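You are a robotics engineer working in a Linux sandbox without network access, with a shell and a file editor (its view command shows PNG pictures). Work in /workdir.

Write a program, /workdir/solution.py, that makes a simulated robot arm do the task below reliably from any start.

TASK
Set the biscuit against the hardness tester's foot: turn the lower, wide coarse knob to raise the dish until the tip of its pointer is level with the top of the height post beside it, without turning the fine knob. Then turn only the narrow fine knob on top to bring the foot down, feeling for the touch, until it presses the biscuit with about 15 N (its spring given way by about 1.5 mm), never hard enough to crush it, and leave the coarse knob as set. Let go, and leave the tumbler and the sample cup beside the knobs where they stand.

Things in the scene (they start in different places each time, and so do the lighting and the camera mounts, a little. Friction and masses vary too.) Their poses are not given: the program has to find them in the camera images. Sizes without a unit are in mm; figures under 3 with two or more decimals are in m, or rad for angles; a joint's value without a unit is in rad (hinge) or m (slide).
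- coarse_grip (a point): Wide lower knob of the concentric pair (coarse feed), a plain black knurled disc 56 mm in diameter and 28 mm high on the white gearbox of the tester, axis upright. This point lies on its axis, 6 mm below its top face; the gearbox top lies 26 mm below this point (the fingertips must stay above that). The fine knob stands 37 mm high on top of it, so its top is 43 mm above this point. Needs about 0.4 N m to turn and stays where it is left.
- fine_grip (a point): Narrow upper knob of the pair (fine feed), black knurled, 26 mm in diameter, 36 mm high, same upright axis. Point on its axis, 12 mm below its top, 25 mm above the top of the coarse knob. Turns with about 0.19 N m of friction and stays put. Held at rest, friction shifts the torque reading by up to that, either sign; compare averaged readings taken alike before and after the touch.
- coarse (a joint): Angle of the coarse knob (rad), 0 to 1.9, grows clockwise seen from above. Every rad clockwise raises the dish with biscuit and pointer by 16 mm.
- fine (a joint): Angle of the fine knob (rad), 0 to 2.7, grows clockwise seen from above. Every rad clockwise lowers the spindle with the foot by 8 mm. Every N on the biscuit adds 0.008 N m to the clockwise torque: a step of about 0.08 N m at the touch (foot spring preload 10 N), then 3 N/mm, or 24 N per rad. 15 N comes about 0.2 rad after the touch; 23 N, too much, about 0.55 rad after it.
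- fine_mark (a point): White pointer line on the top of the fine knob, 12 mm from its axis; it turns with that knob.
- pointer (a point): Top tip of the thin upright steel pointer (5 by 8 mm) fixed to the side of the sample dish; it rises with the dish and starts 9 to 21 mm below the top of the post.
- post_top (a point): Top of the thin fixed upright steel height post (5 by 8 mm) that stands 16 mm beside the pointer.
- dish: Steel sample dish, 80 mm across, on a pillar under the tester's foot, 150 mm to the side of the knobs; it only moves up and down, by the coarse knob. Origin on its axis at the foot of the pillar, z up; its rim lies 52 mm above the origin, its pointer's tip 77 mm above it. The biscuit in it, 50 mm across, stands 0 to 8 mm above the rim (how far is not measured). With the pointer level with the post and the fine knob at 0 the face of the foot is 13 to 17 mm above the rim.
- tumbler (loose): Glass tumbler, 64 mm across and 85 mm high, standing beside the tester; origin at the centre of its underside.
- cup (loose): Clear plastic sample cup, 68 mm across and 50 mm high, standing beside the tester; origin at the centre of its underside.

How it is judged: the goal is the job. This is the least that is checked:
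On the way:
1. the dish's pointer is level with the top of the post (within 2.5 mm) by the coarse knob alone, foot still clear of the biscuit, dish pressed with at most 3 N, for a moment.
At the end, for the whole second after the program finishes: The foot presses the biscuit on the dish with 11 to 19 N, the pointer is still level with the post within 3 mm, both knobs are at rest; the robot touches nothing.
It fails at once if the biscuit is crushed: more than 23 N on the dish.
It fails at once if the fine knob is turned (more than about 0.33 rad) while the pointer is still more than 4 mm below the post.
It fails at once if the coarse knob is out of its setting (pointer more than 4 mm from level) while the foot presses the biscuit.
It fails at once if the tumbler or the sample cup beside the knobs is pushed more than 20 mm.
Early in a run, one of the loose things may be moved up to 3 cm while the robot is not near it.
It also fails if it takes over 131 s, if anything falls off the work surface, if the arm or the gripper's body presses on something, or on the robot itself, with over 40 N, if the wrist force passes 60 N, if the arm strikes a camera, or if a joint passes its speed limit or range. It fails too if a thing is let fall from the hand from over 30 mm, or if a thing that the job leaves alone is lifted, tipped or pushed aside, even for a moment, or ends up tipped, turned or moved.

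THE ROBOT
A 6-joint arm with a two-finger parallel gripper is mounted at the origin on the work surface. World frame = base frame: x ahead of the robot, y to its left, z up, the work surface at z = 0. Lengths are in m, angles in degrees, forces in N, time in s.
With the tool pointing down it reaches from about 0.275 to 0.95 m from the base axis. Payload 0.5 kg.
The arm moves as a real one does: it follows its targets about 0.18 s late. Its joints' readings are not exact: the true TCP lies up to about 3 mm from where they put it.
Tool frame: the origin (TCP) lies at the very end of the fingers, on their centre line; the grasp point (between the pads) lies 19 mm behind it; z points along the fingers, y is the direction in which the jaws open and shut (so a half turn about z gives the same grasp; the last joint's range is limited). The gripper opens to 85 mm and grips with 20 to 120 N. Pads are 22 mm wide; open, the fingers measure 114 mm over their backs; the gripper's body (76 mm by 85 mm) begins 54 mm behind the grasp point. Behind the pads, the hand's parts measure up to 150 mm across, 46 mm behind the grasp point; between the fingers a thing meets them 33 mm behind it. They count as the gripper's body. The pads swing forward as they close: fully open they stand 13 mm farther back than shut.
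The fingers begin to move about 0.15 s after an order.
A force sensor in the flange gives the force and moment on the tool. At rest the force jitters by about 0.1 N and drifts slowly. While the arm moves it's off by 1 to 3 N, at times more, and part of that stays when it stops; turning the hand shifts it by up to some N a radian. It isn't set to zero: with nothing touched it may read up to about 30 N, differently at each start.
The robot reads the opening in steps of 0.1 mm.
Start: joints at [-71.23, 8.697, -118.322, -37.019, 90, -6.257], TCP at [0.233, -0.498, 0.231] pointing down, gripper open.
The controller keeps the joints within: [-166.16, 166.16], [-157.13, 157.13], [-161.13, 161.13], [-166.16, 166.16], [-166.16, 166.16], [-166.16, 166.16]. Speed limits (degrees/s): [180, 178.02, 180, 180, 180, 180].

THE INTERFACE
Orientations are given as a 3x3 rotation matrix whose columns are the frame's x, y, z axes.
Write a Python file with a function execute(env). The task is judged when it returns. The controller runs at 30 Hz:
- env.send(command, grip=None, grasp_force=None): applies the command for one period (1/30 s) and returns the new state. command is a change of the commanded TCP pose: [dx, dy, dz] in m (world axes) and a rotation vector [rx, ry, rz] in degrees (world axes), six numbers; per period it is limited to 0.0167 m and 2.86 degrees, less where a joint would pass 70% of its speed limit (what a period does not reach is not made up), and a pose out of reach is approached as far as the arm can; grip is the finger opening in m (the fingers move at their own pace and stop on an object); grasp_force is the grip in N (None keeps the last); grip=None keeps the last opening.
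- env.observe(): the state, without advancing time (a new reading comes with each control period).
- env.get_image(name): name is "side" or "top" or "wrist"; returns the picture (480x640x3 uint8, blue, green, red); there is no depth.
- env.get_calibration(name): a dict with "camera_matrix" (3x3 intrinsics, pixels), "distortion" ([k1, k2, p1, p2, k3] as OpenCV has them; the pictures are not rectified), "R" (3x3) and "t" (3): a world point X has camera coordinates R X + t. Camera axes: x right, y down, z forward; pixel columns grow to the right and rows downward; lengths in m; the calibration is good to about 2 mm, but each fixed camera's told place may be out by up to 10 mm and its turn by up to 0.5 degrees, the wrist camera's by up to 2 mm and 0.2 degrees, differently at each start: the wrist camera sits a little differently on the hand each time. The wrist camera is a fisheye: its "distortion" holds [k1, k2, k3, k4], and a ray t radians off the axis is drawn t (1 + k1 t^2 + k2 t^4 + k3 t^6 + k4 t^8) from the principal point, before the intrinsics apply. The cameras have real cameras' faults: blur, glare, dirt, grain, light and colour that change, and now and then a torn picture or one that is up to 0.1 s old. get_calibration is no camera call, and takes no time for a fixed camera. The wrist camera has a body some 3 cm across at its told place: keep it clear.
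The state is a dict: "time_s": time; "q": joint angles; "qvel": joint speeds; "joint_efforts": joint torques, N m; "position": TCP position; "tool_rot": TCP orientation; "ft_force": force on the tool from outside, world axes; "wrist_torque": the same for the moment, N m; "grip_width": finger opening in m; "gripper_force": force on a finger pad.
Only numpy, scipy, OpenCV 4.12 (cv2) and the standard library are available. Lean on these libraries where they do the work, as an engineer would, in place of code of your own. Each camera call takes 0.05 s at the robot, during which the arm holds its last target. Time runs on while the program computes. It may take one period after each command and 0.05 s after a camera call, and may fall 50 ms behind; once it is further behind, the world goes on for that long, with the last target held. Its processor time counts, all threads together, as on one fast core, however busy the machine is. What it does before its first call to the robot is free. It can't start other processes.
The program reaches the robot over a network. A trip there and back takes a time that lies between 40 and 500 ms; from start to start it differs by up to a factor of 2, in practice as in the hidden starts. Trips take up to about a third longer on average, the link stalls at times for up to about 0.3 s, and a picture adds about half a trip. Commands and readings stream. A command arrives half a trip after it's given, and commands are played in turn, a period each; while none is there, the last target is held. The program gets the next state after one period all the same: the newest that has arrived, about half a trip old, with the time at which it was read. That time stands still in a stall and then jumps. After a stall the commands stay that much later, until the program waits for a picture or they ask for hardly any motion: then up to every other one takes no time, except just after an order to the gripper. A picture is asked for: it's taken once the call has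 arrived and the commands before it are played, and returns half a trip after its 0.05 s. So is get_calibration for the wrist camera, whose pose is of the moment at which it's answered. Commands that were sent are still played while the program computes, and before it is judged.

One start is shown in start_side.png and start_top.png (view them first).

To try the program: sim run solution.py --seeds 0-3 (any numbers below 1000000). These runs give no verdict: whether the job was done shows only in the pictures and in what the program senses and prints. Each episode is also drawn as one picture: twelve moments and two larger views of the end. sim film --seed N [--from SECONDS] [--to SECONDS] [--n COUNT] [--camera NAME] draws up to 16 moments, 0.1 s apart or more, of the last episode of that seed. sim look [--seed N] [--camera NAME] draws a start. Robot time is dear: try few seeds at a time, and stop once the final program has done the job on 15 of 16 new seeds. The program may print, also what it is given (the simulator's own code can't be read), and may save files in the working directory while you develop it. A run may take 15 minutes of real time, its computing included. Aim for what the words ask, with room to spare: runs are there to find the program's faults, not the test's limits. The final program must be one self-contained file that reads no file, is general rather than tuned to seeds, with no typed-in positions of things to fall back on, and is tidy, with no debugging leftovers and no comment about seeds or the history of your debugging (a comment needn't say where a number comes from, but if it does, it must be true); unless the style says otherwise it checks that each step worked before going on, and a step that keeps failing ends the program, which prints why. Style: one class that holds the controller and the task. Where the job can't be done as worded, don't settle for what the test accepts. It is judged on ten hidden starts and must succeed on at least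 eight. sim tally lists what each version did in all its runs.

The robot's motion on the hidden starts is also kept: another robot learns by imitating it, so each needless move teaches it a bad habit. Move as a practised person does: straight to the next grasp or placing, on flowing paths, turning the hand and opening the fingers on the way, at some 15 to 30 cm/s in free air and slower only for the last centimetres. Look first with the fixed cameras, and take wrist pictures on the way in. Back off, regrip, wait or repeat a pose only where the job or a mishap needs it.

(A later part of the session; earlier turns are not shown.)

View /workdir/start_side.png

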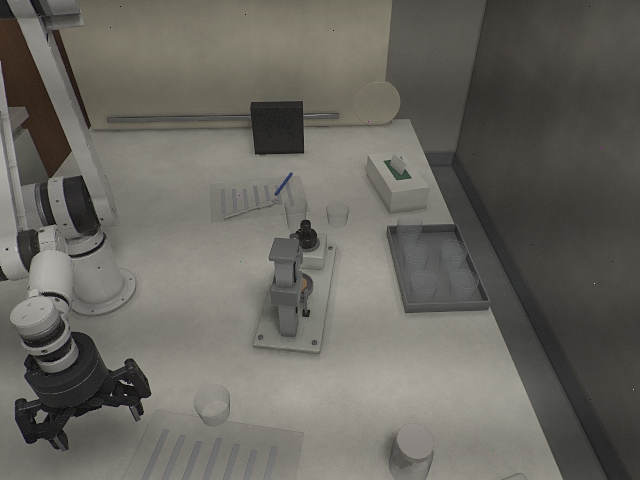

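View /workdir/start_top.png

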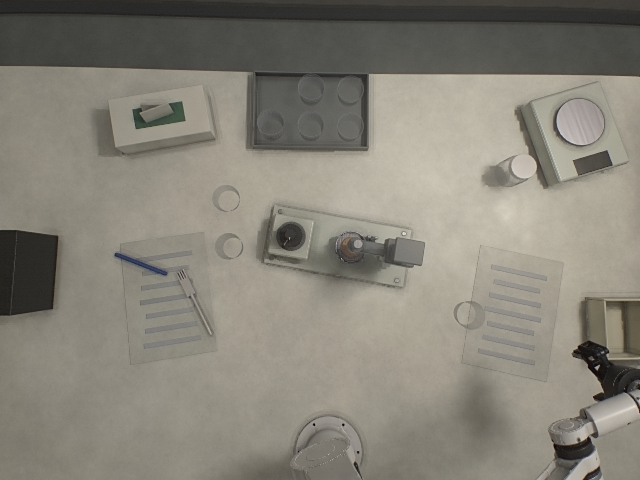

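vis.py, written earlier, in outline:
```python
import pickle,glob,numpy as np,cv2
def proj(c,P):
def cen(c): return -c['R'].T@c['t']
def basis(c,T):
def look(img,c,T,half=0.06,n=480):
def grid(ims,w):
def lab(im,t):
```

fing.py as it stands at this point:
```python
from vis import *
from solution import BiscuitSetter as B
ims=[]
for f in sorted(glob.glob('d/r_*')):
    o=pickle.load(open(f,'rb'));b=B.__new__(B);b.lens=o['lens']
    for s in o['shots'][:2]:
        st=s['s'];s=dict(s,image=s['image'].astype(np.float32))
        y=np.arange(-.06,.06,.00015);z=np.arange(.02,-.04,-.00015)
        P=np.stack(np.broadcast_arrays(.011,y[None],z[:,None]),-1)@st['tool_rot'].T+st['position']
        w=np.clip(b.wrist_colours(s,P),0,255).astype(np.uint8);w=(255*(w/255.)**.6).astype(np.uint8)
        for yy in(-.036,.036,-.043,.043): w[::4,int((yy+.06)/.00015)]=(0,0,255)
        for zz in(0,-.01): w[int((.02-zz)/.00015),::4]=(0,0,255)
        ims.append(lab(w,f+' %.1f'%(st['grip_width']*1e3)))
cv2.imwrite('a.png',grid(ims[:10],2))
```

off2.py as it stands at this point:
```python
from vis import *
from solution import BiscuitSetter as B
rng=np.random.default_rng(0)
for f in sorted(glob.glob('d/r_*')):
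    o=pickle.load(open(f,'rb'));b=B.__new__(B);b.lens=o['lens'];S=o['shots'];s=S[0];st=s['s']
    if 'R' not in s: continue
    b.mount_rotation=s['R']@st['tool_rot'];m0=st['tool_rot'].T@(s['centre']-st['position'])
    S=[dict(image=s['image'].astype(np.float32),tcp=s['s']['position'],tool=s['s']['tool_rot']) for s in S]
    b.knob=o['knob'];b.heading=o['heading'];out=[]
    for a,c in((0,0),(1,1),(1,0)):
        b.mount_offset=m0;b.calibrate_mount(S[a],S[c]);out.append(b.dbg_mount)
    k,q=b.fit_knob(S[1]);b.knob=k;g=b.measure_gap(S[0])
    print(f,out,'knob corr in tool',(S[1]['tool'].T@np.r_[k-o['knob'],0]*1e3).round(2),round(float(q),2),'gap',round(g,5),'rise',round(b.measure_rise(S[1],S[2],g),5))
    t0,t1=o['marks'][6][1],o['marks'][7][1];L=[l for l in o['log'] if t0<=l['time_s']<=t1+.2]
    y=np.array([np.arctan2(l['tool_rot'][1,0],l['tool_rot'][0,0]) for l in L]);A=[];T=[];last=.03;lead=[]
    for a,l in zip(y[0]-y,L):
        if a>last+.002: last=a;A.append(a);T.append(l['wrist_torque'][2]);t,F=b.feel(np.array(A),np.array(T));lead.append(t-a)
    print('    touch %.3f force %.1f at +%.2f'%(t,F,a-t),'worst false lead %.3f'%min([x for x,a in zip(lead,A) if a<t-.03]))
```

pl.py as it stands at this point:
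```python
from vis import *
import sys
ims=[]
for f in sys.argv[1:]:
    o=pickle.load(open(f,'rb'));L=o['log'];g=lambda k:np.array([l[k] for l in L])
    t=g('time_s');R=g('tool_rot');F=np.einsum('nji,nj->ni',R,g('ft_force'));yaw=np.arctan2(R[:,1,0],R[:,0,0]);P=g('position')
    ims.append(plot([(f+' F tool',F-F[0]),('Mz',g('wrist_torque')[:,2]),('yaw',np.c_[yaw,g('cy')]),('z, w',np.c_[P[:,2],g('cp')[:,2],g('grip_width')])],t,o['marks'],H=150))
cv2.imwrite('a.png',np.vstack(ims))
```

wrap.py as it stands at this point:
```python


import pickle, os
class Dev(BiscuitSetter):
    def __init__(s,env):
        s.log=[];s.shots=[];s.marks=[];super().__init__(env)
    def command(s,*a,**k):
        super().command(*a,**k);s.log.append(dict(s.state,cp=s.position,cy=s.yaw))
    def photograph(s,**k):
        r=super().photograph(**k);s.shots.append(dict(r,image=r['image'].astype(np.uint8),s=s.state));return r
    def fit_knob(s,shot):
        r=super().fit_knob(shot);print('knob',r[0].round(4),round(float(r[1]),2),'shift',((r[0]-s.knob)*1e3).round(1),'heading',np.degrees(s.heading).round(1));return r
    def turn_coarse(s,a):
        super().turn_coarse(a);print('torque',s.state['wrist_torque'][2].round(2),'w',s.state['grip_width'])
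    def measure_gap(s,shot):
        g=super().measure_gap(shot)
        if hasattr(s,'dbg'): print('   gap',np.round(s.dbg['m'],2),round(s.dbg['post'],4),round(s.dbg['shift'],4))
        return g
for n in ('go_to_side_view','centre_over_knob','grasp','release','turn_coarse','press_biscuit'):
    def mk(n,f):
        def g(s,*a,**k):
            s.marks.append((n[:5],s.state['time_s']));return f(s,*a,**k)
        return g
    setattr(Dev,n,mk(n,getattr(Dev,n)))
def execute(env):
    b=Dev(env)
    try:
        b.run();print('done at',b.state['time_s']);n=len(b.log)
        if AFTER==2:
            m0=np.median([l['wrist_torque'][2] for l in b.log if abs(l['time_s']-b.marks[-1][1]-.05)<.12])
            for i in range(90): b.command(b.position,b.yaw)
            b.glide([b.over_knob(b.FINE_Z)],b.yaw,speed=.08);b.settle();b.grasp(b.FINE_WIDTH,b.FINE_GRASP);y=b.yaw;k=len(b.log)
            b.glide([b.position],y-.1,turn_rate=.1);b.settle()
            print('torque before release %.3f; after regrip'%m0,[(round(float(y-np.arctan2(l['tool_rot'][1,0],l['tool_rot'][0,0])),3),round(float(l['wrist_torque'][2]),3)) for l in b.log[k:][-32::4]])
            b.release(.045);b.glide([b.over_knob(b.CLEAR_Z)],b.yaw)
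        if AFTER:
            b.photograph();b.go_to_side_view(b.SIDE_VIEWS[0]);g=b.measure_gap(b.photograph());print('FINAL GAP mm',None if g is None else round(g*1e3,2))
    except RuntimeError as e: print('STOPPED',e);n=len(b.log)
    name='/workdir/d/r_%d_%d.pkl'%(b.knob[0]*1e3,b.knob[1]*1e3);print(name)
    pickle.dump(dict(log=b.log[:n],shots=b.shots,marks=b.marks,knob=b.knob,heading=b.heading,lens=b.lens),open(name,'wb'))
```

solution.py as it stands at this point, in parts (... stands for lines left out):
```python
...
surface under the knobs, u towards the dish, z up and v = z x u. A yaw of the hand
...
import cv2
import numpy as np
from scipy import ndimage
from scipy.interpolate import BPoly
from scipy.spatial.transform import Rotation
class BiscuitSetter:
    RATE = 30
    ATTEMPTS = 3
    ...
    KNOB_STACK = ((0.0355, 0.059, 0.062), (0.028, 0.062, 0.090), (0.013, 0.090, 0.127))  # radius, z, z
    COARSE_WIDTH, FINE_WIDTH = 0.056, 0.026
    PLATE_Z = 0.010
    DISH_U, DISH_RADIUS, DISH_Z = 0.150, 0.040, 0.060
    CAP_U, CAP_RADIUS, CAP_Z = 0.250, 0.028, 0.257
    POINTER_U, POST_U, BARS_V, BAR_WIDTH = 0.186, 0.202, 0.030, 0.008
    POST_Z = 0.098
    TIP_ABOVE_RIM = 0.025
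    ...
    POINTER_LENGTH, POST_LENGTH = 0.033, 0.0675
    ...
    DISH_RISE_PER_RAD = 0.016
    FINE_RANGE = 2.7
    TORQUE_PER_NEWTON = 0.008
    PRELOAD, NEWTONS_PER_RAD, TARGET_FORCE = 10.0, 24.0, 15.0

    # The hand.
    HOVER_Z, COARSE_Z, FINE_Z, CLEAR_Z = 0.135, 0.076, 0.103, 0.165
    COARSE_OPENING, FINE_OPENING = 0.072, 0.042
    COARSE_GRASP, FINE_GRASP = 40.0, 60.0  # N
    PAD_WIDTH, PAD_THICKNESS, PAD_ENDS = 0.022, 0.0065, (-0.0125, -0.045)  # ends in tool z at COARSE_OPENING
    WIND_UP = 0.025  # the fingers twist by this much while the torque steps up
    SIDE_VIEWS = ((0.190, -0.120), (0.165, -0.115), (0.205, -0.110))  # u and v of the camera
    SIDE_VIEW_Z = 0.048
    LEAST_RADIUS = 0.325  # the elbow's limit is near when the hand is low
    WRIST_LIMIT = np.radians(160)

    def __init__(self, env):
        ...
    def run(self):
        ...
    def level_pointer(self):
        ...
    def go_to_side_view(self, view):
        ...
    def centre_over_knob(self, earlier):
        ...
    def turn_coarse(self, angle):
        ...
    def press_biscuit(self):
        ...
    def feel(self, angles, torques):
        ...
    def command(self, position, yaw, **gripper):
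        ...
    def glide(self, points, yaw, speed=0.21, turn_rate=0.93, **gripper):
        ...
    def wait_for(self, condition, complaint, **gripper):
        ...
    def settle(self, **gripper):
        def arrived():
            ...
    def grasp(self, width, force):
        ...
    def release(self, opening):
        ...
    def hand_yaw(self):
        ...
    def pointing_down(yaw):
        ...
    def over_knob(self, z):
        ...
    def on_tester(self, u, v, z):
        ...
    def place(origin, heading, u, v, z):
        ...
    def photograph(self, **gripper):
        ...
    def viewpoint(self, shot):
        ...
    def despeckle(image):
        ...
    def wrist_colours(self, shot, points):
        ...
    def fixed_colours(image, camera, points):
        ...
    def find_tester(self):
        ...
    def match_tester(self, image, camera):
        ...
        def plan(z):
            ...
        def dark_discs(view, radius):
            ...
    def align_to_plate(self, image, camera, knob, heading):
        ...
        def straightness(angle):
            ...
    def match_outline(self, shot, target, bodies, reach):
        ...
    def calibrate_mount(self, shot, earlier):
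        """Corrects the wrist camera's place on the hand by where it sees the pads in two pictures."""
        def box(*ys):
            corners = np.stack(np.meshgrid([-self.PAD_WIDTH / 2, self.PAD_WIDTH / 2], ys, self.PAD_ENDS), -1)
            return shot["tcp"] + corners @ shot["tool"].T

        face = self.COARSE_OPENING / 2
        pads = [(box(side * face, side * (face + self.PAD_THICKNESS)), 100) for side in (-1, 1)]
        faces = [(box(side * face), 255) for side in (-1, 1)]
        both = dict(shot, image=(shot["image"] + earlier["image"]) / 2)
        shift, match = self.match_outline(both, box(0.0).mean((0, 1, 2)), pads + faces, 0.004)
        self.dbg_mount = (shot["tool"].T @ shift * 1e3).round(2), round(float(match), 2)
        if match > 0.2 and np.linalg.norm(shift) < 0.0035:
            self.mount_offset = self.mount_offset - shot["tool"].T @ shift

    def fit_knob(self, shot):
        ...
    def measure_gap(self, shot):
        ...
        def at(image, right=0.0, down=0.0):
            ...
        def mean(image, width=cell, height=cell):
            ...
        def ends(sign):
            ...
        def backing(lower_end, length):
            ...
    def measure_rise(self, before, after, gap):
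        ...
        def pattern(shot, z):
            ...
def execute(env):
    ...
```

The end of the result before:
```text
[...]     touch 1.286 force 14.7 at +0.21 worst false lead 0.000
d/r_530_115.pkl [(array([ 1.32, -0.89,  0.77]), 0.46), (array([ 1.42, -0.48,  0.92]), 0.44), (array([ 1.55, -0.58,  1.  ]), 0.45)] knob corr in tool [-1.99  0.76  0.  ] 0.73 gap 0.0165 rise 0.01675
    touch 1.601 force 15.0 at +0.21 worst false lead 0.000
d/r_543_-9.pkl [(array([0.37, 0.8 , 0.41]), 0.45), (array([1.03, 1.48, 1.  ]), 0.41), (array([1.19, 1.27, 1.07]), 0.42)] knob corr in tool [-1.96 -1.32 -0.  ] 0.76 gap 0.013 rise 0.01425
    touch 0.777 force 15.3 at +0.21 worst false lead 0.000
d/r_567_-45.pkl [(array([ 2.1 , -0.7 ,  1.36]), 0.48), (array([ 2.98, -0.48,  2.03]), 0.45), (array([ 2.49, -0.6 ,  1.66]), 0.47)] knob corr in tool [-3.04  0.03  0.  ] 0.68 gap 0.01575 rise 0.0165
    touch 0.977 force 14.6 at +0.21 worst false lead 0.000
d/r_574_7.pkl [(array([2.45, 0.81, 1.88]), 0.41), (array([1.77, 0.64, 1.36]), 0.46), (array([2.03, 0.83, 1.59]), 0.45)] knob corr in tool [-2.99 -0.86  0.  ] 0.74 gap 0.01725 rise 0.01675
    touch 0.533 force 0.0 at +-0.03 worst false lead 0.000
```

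```bash
cd /workdir; cat > fing.py <<'E'
from vis import *
from solution import BiscuitSetter as B
ims=[]
for f in sorted(glob.glob('d/r_*')):
    o=pickle.load(open(f,'rb'));S=o['shots'];s=S[0];st=s['s']
    c=dict(R=s['R']@st['tool_rot'],camera_matrix=o['lens'][0],distortion=o['lens'][1]);c['t']=-c['R']@(st['tool_rot'].T@(s['centre']-st['position']))
    im=((S[0]['image'].astype(float)+S[1]['image'])/2)[255:305,225:380];im=cv2.normalize(im,None,0,255,cv2.NORM_MINMAX).astype(np.uint8)
    w=cv2.resize(im,None,fx=6,fy=6,interpolation=cv2.INTER_CUBIC)
    for sd in(-1,1):
        for P in([(.011,.036,-.045),(.011,.036,-.0125),(-.011,.036,-.0125),(-.011,.036,-.045)],[(.011,.036,-.0125),(.011,.0425,-.0125),(.011,.0425,-.045)]):
            p=(proj(c,np.array(P)*[1,sd,1])-[225,255]+.5)*6-.5;cv2.polylines(w,[p.round().astype(np.int32)],False,(0,0,255))
    ims.append(lab(w,f))
cv2.imwrite('a.png',grid(ims,2))
E
python3 fing.py
```

View /workdir/a.png

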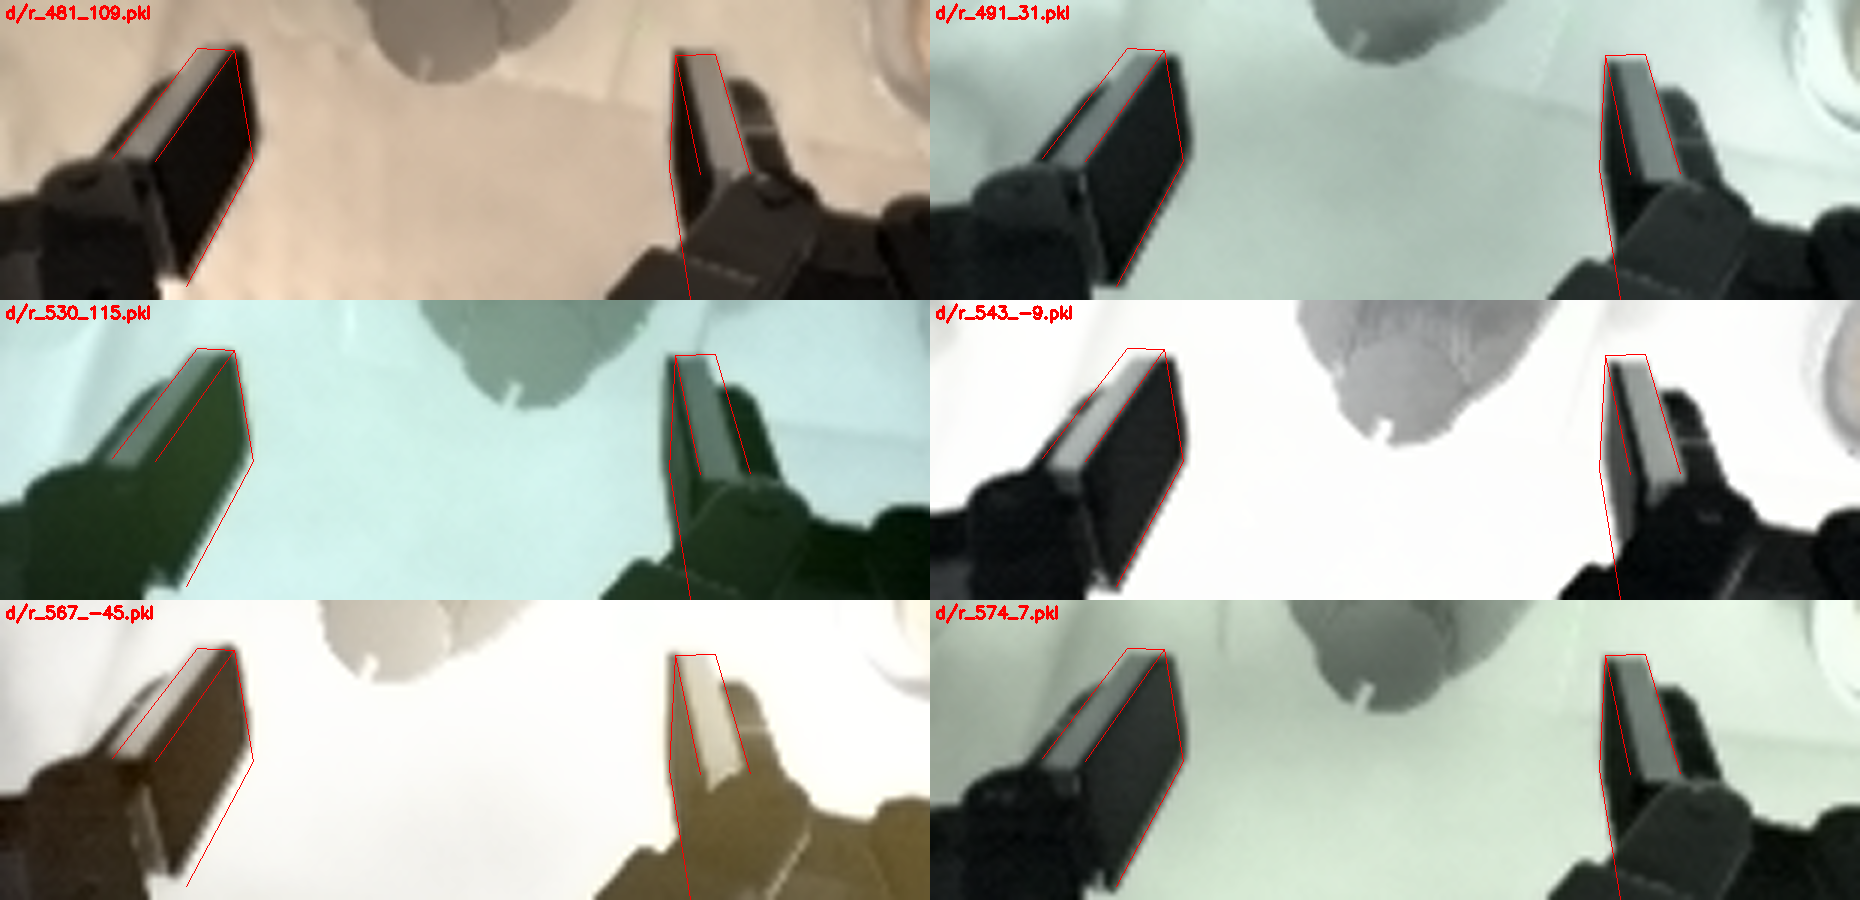

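```bash
cd /workdir; cat > fing2.py <<'E'
from vis import *
from solution import BiscuitSetter as B
D=[]
for f in sorted(glob.glob('d/r_*')):
    o=pickle.load(open(f,'rb'));b=B.__new__(B);b.lens=o['lens'];S=o['shots'];s=S[0];st=s['s']
    b.mount_rotation=s['R']@st['tool_rot'];b.mount_offset=st['tool_rot'].T@(s['centre']-st['position'])
    D.append((b,[dict(image=s['image'].astype(np.float32),tcp=s['s']['position'],tool=s['s']['tool_rot']) for s in S]))
for th,grey,gl,end in((.0013,0,0,-.048),(.0013,100,-.022,-.048),(.0013,160,-.022,-.048),(.0013,160,-.022,-.04),(.002,160,-.022,-.048)):
  print(th,grey,gl,end)
  for a,c in((0,0),(1,1),(1,0)):
    R=[]
    for b,S in D:
        shot=dict(S[a],image=(S[a]['image']+S[c]['image'])/2)
        def box(ys,e): return shot['tcp']+np.stack(np.meshgrid([-.011,.011],ys,(-.0125,e)),-1)@shot['tool'].T
        bod=[(box([s*.036,s*.043],gl),grey) for s in(-1,1) if grey]+[(box([s*.036,s*(.036+th)],end),255) for s in(-1,1)]
        sh,m=b.match_outline(shot,box([0],-.03).mean((0,1,2)),bod,.004);sh=shot['tool'].T@sh*1e3;R.append([sh[0]+.66*sh[2],sh[1]+.165*sh[2],m])
    R=np.array(R).round(2);print('  ',R[:,0],R[:,1],R[:,2].min())
E
python3 fing2.py
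```

```text
0.0013 0 0 -0.048
   [2.05 0.14 0.63 1.25 2.88 0.29] [ 0.83  1.   -0.94  1.54  0.01  0.4 ] 0.5
   [2.61 0.52 0.01 0.52 3.2  0.73] [ 1.1   1.35 -0.96  1.35 -0.03  0.51] 0.52
   [2.49 0.52 0.48 0.66 3.2  0.44] [ 0.95  1.35 -0.98  1.39 -0.03  0.43] 0.51
0.0013 100 -0.022 -0.048
   [2.2  0.17 0.63 1.11 2.73 0.14] [ 0.87  0.88 -0.94  1.5  -0.02  0.36] 0.45
   [2.4  0.49 0.01 0.08 3.35 0.29] [ 1.31  1.48 -0.96  1.24  0.    0.4 ] 0.47
   [2.4  0.08 0.3  0.52 2.88 0.29] [ 1.31  1.24 -0.89  1.35  0.01  0.4 ] 0.47
0.0013 160 -0.022 -0.048
   [2.31 0.17 0.48 1.11 2.44 0.14] [ 1.03  0.88 -0.98  1.5  -0.1   0.36] 0.42
   [2.4  0.34 0.01 0.08 3.5  0.29] [ 1.31  1.44 -0.96  1.24  0.04  0.4 ] 0.44
   [2.4  0.08 0.15 0.37 2.73 0.14] [ 1.31  1.24 -0.93  1.32 -0.02  0.36] 0.44
0.0013 160 -0.022 -0.04
   [ 1.5  -0.39  0.07 -0.56  1.03  0.44] [ 0.57  0.61 -1.21  0.7  -0.71  0.43] 0.45
   [ 1.32 -0.59 -0.02 -0.8   1.18 -0.  ] [ 0.65  0.82 -0.84  1.02 -0.67  0.32] 0.44
   [ 1.32 -0.56  0.01 -0.8   1.18  0.14] [ 0.65  0.7  -0.96  1.02 -0.67  0.36] 0.46
0.002 160 -0.022 -0.048
   [ 1.46 -0.56  0.12 -0.56  1.   -0.03] [ 0.69  0.7  -0.81  0.7  -0.59  0.44] 0.39
   [ 1.32 -0.86 -0.17 -0.51  1.1  -0.15] [ 0.65  0.62 -0.88  1.1  -0.95  0.28] 0.4
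   [ 1.17 -0.86 -0.02 -0.56  1.1  -0.33] [ 0.62  0.62 -0.84  0.7  -0.95  0.37] 0.41
```

```bash
cd /workdir; python3 - <<'E'
s=open('solution.py').read()
def rep(a,b,new):
    global s
    i=s.index(a);j=s.index(b,i);s=s[:i]+new+s[j:]
rep('    PAD_WIDTH,','    WIND_UP','''    # The grey tip and the black face of a pad at COARSE_OPENING: thickness, ends in tool z, darkness.
    PAD_PARTS = ((0.007, (-0.0125, -0.022), 160), (0.0016, (-0.0125, -0.040), 255))
    PAD_WIDTH = 0.022
''')
rep('        def box(*ys)','        self.dbg_mount','''        bodies = []
        for thickness, ends, darkness in self.PAD_PARTS:
            for side in (-1, 1):
                faces = side * (self.COARSE_OPENING / 2 + np.array([0, thickness]))
                corners = np.stack(np.meshgrid([-self.PAD_WIDTH / 2, self.PAD_WIDTH / 2], faces, ends), -1)
                bodies.append((shot["tcp"] + corners.reshape(-1, 3) @ shot["tool"].T, darkness))
        both = dict(shot, image=(shot["image"] + earlier["image"]) / 2)
        middle = np.mean([corners for corners, _ in bodies], axis=(0, 1))
        shift, match = self.match_outline(both, middle, bodies, 0.004)
''')
open('solution.py','w').write(s)
w=open('wrap.py').read()
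w=w.replace("round(float(r[1]),2),","round(float(r[1]),2),'mount',getattr(s,'dbg_mount',''),")
w=w.replace("lens=b.lens)","lens=b.lens,mr=b.mount_rotation,mo=b.mount_offset)")
w=w.replace("    def measure_gap(s,shot):","""    def release(s,o):
        fine=AFTER==3 and o==s.FINE_OPENING
        if fine: s.photograph()
        super().release(o)
        if fine:
            for i in range(45): s.command(s.position,s.yaw)
            s.photograph()
    def measure_gap(s,shot):""").replace("        if AFTER:\n","        if AFTER in(1,2):\n")
open('wrap.py','w').write(w)
E
python3 off2.py | grep -v touch; mkdir -p d/old; mv d/r_* d/old; (cat solution.py; echo "AFTER=3"; cat wrap.py) > dev.py; sim run dev.py --seeds 150,101,120; python3 pl.py d/r_*
cat > mark.py <<'E'
from vis import *
from solution import BiscuitSetter as B
import sys
ims=[]
for f in sys.argv[1:]:
    o=pickle.load(open(f,'rb'));b=B.__new__(B);b.lens=o['lens'];b.mount_rotation=o['mr'];b.mount_offset=o['mo'];out=[]
    for s in o['shots'][1:5]:
        s=dict(s,image=s['image'].astype(np.float32));yaw=np.arctan2(s['tool'][1,0],s['tool'][0,0])
        a=np.arange(-.02,.02,.0001);w=b.wrist_colours(s,B.place(o['knob'],yaw,-a[:,None],-a[None],.128))
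        w=cv2.normalize(w,None,0,255,cv2.NORM_MINMAX).astype(np.uint8);ims.append(lab(w,'%.3f'%yaw))
cv2.imwrite('b.png',grid(ims,4))
E
python3 mark.py d/r_*
```

View /workdir/a.png

View /workdir/b.png

```text
d/r_481_109.pkl [(array([0.53, 0.2 , 0.39]), 0.46), (array([0.23, 0.12, 0.18]), 0.5), (array([0.23, 0.12, 0.18]), 0.49)] knob corr in tool [-0.38 -0.13 -0.  ] 0.72 gap 0.01875 rise 0.0185
d/r_491_31.pkl [(array([-0.82,  0.5 , -0.46]), 0.46), (array([-1.22,  0.4 , -0.74]), 0.51), (array([-1.22,  0.4 , -0.74]), 0.49)] knob corr in tool [ 1.78 -0.36  0.  ] 0.74 gap 0.016 rise 0.0145
d/r_530_115.pkl [(array([ 0.14, -1.19, -0.11]), 0.46), (array([-0.05, -0.85, -0.18]), 0.46), (array([ 0.11, -1.07, -0.11]), 0.46)] knob corr in tool [-0.16  1.24 -0.  ] 0.73 gap 0.01675 rise 0.01675
d/r_543_-9.pkl [(array([-0.75,  0.65, -0.39]), 0.48), (array([-0.64,  1.06, -0.25]), 0.47), (array([-0.71,  0.92, -0.32]), 0.46)] knob corr in tool [ 0.72 -0.74  0.  ] 0.74 gap 0.01325 rise 0.014
d/r_567_-45.pkl [(array([ 0.34, -1.14,  0.04]), 0.5), (array([ 0.64, -1.06,  0.25]), 0.44), (array([ 0.44, -1.11,  0.11]), 0.47)] knob corr in tool [-0.32  0.96 -0.  ] 0.65 gap 0.016 rise 0.016
d/r_574_7.pkl [(array([0.27, 0.39, 0.25]), 0.45), (array([-0.03,  0.32,  0.04]), 0.5), (array([0.07, 0.34, 0.11]), 0.49)] knob corr in tool [-0.52 -0.15  0.  ] 0.75 gap 0.017 rise 0.0165
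seed 150: ran (24.84 s, 0.3 s of it while the program computed)
  peaks (forces smoothed over 0.04 s; joint_speed as a share of its limit): {'wrist_N': 40.39, 'joint_speed': 0.41}
  printed:
    knob [0.481  0.1099] 0.72 mount (array([0.23, 0.12, 0.18]), 0.49) shift [5.  5.9] heading -97.0
       gap [1.88 1.68 0.8  0.62] 0.1002 -0.0005
    pointer 18.8 mm below the post
    torque 0.46 w 0.054366
    dish rose 18.5 mm
    touch after 1.43 rad, 13.2 N felt 0.19 rad later
    done at 23.2167
    /workdir/d/r_481_109.pkl
seed 101: ran (25.47 s, 0.31 s of it while the program computed)
  peaks (forces smoothed over 0.04 s; joint_speed as a share of its limit): {'wrist_N': 21.66, 'joint_speed': 0.4}
  printed:
    knob [0.5741 0.0075] 0.75 mount (array([0.07, 0.34, 0.11]), 0.49) shift [-0.9  2.5] heading -86.2
       gap [1.88 1.82 0.72 0.75] 0.1012 -0.001
    pointer 17.3 mm below the post
    torque 0.45 w 0.054366
    dish rose 16.3 mm
    touch after 1.24 rad, 16.1 N felt 0.19 rad later
    done at 23.8167
    /workdir/d/r_574_7.pkl
seed 120: ran (25.15 s, 0.37 s of it while the program computed)
  peaks (forces smoothed over 0.04 s; joint_speed as a share of its limit): {'wrist_N': 25.55, 'joint_speed': 0.4}
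  printed:
    knob [ 0.5676 -0.0465] 0.65 mount (array([ 0.44, -1.11,  0.11]), 0.47) shift [ 1.6 14.5] heading -83.8
       gap [1.83 2.03 0.94 1.01] 0.0977 0.001
    pointer 16.0 mm below the post
    torque 0.41 w 0.054366
    dish rose 15.8 mm
    touch after 0.98 rad, 13.6 N felt 0.19 rad later
    done at 23.45
    /workdir/d/r_567_-46.pkl
seed 101 drawn, picture: /workdir/pics/film_25_101.png
seed 120 drawn, picture: /workdir/pics/film_25_120.png
seed 150 drawn, picture: /workdir/pics/film_25_150.png
3 run
```

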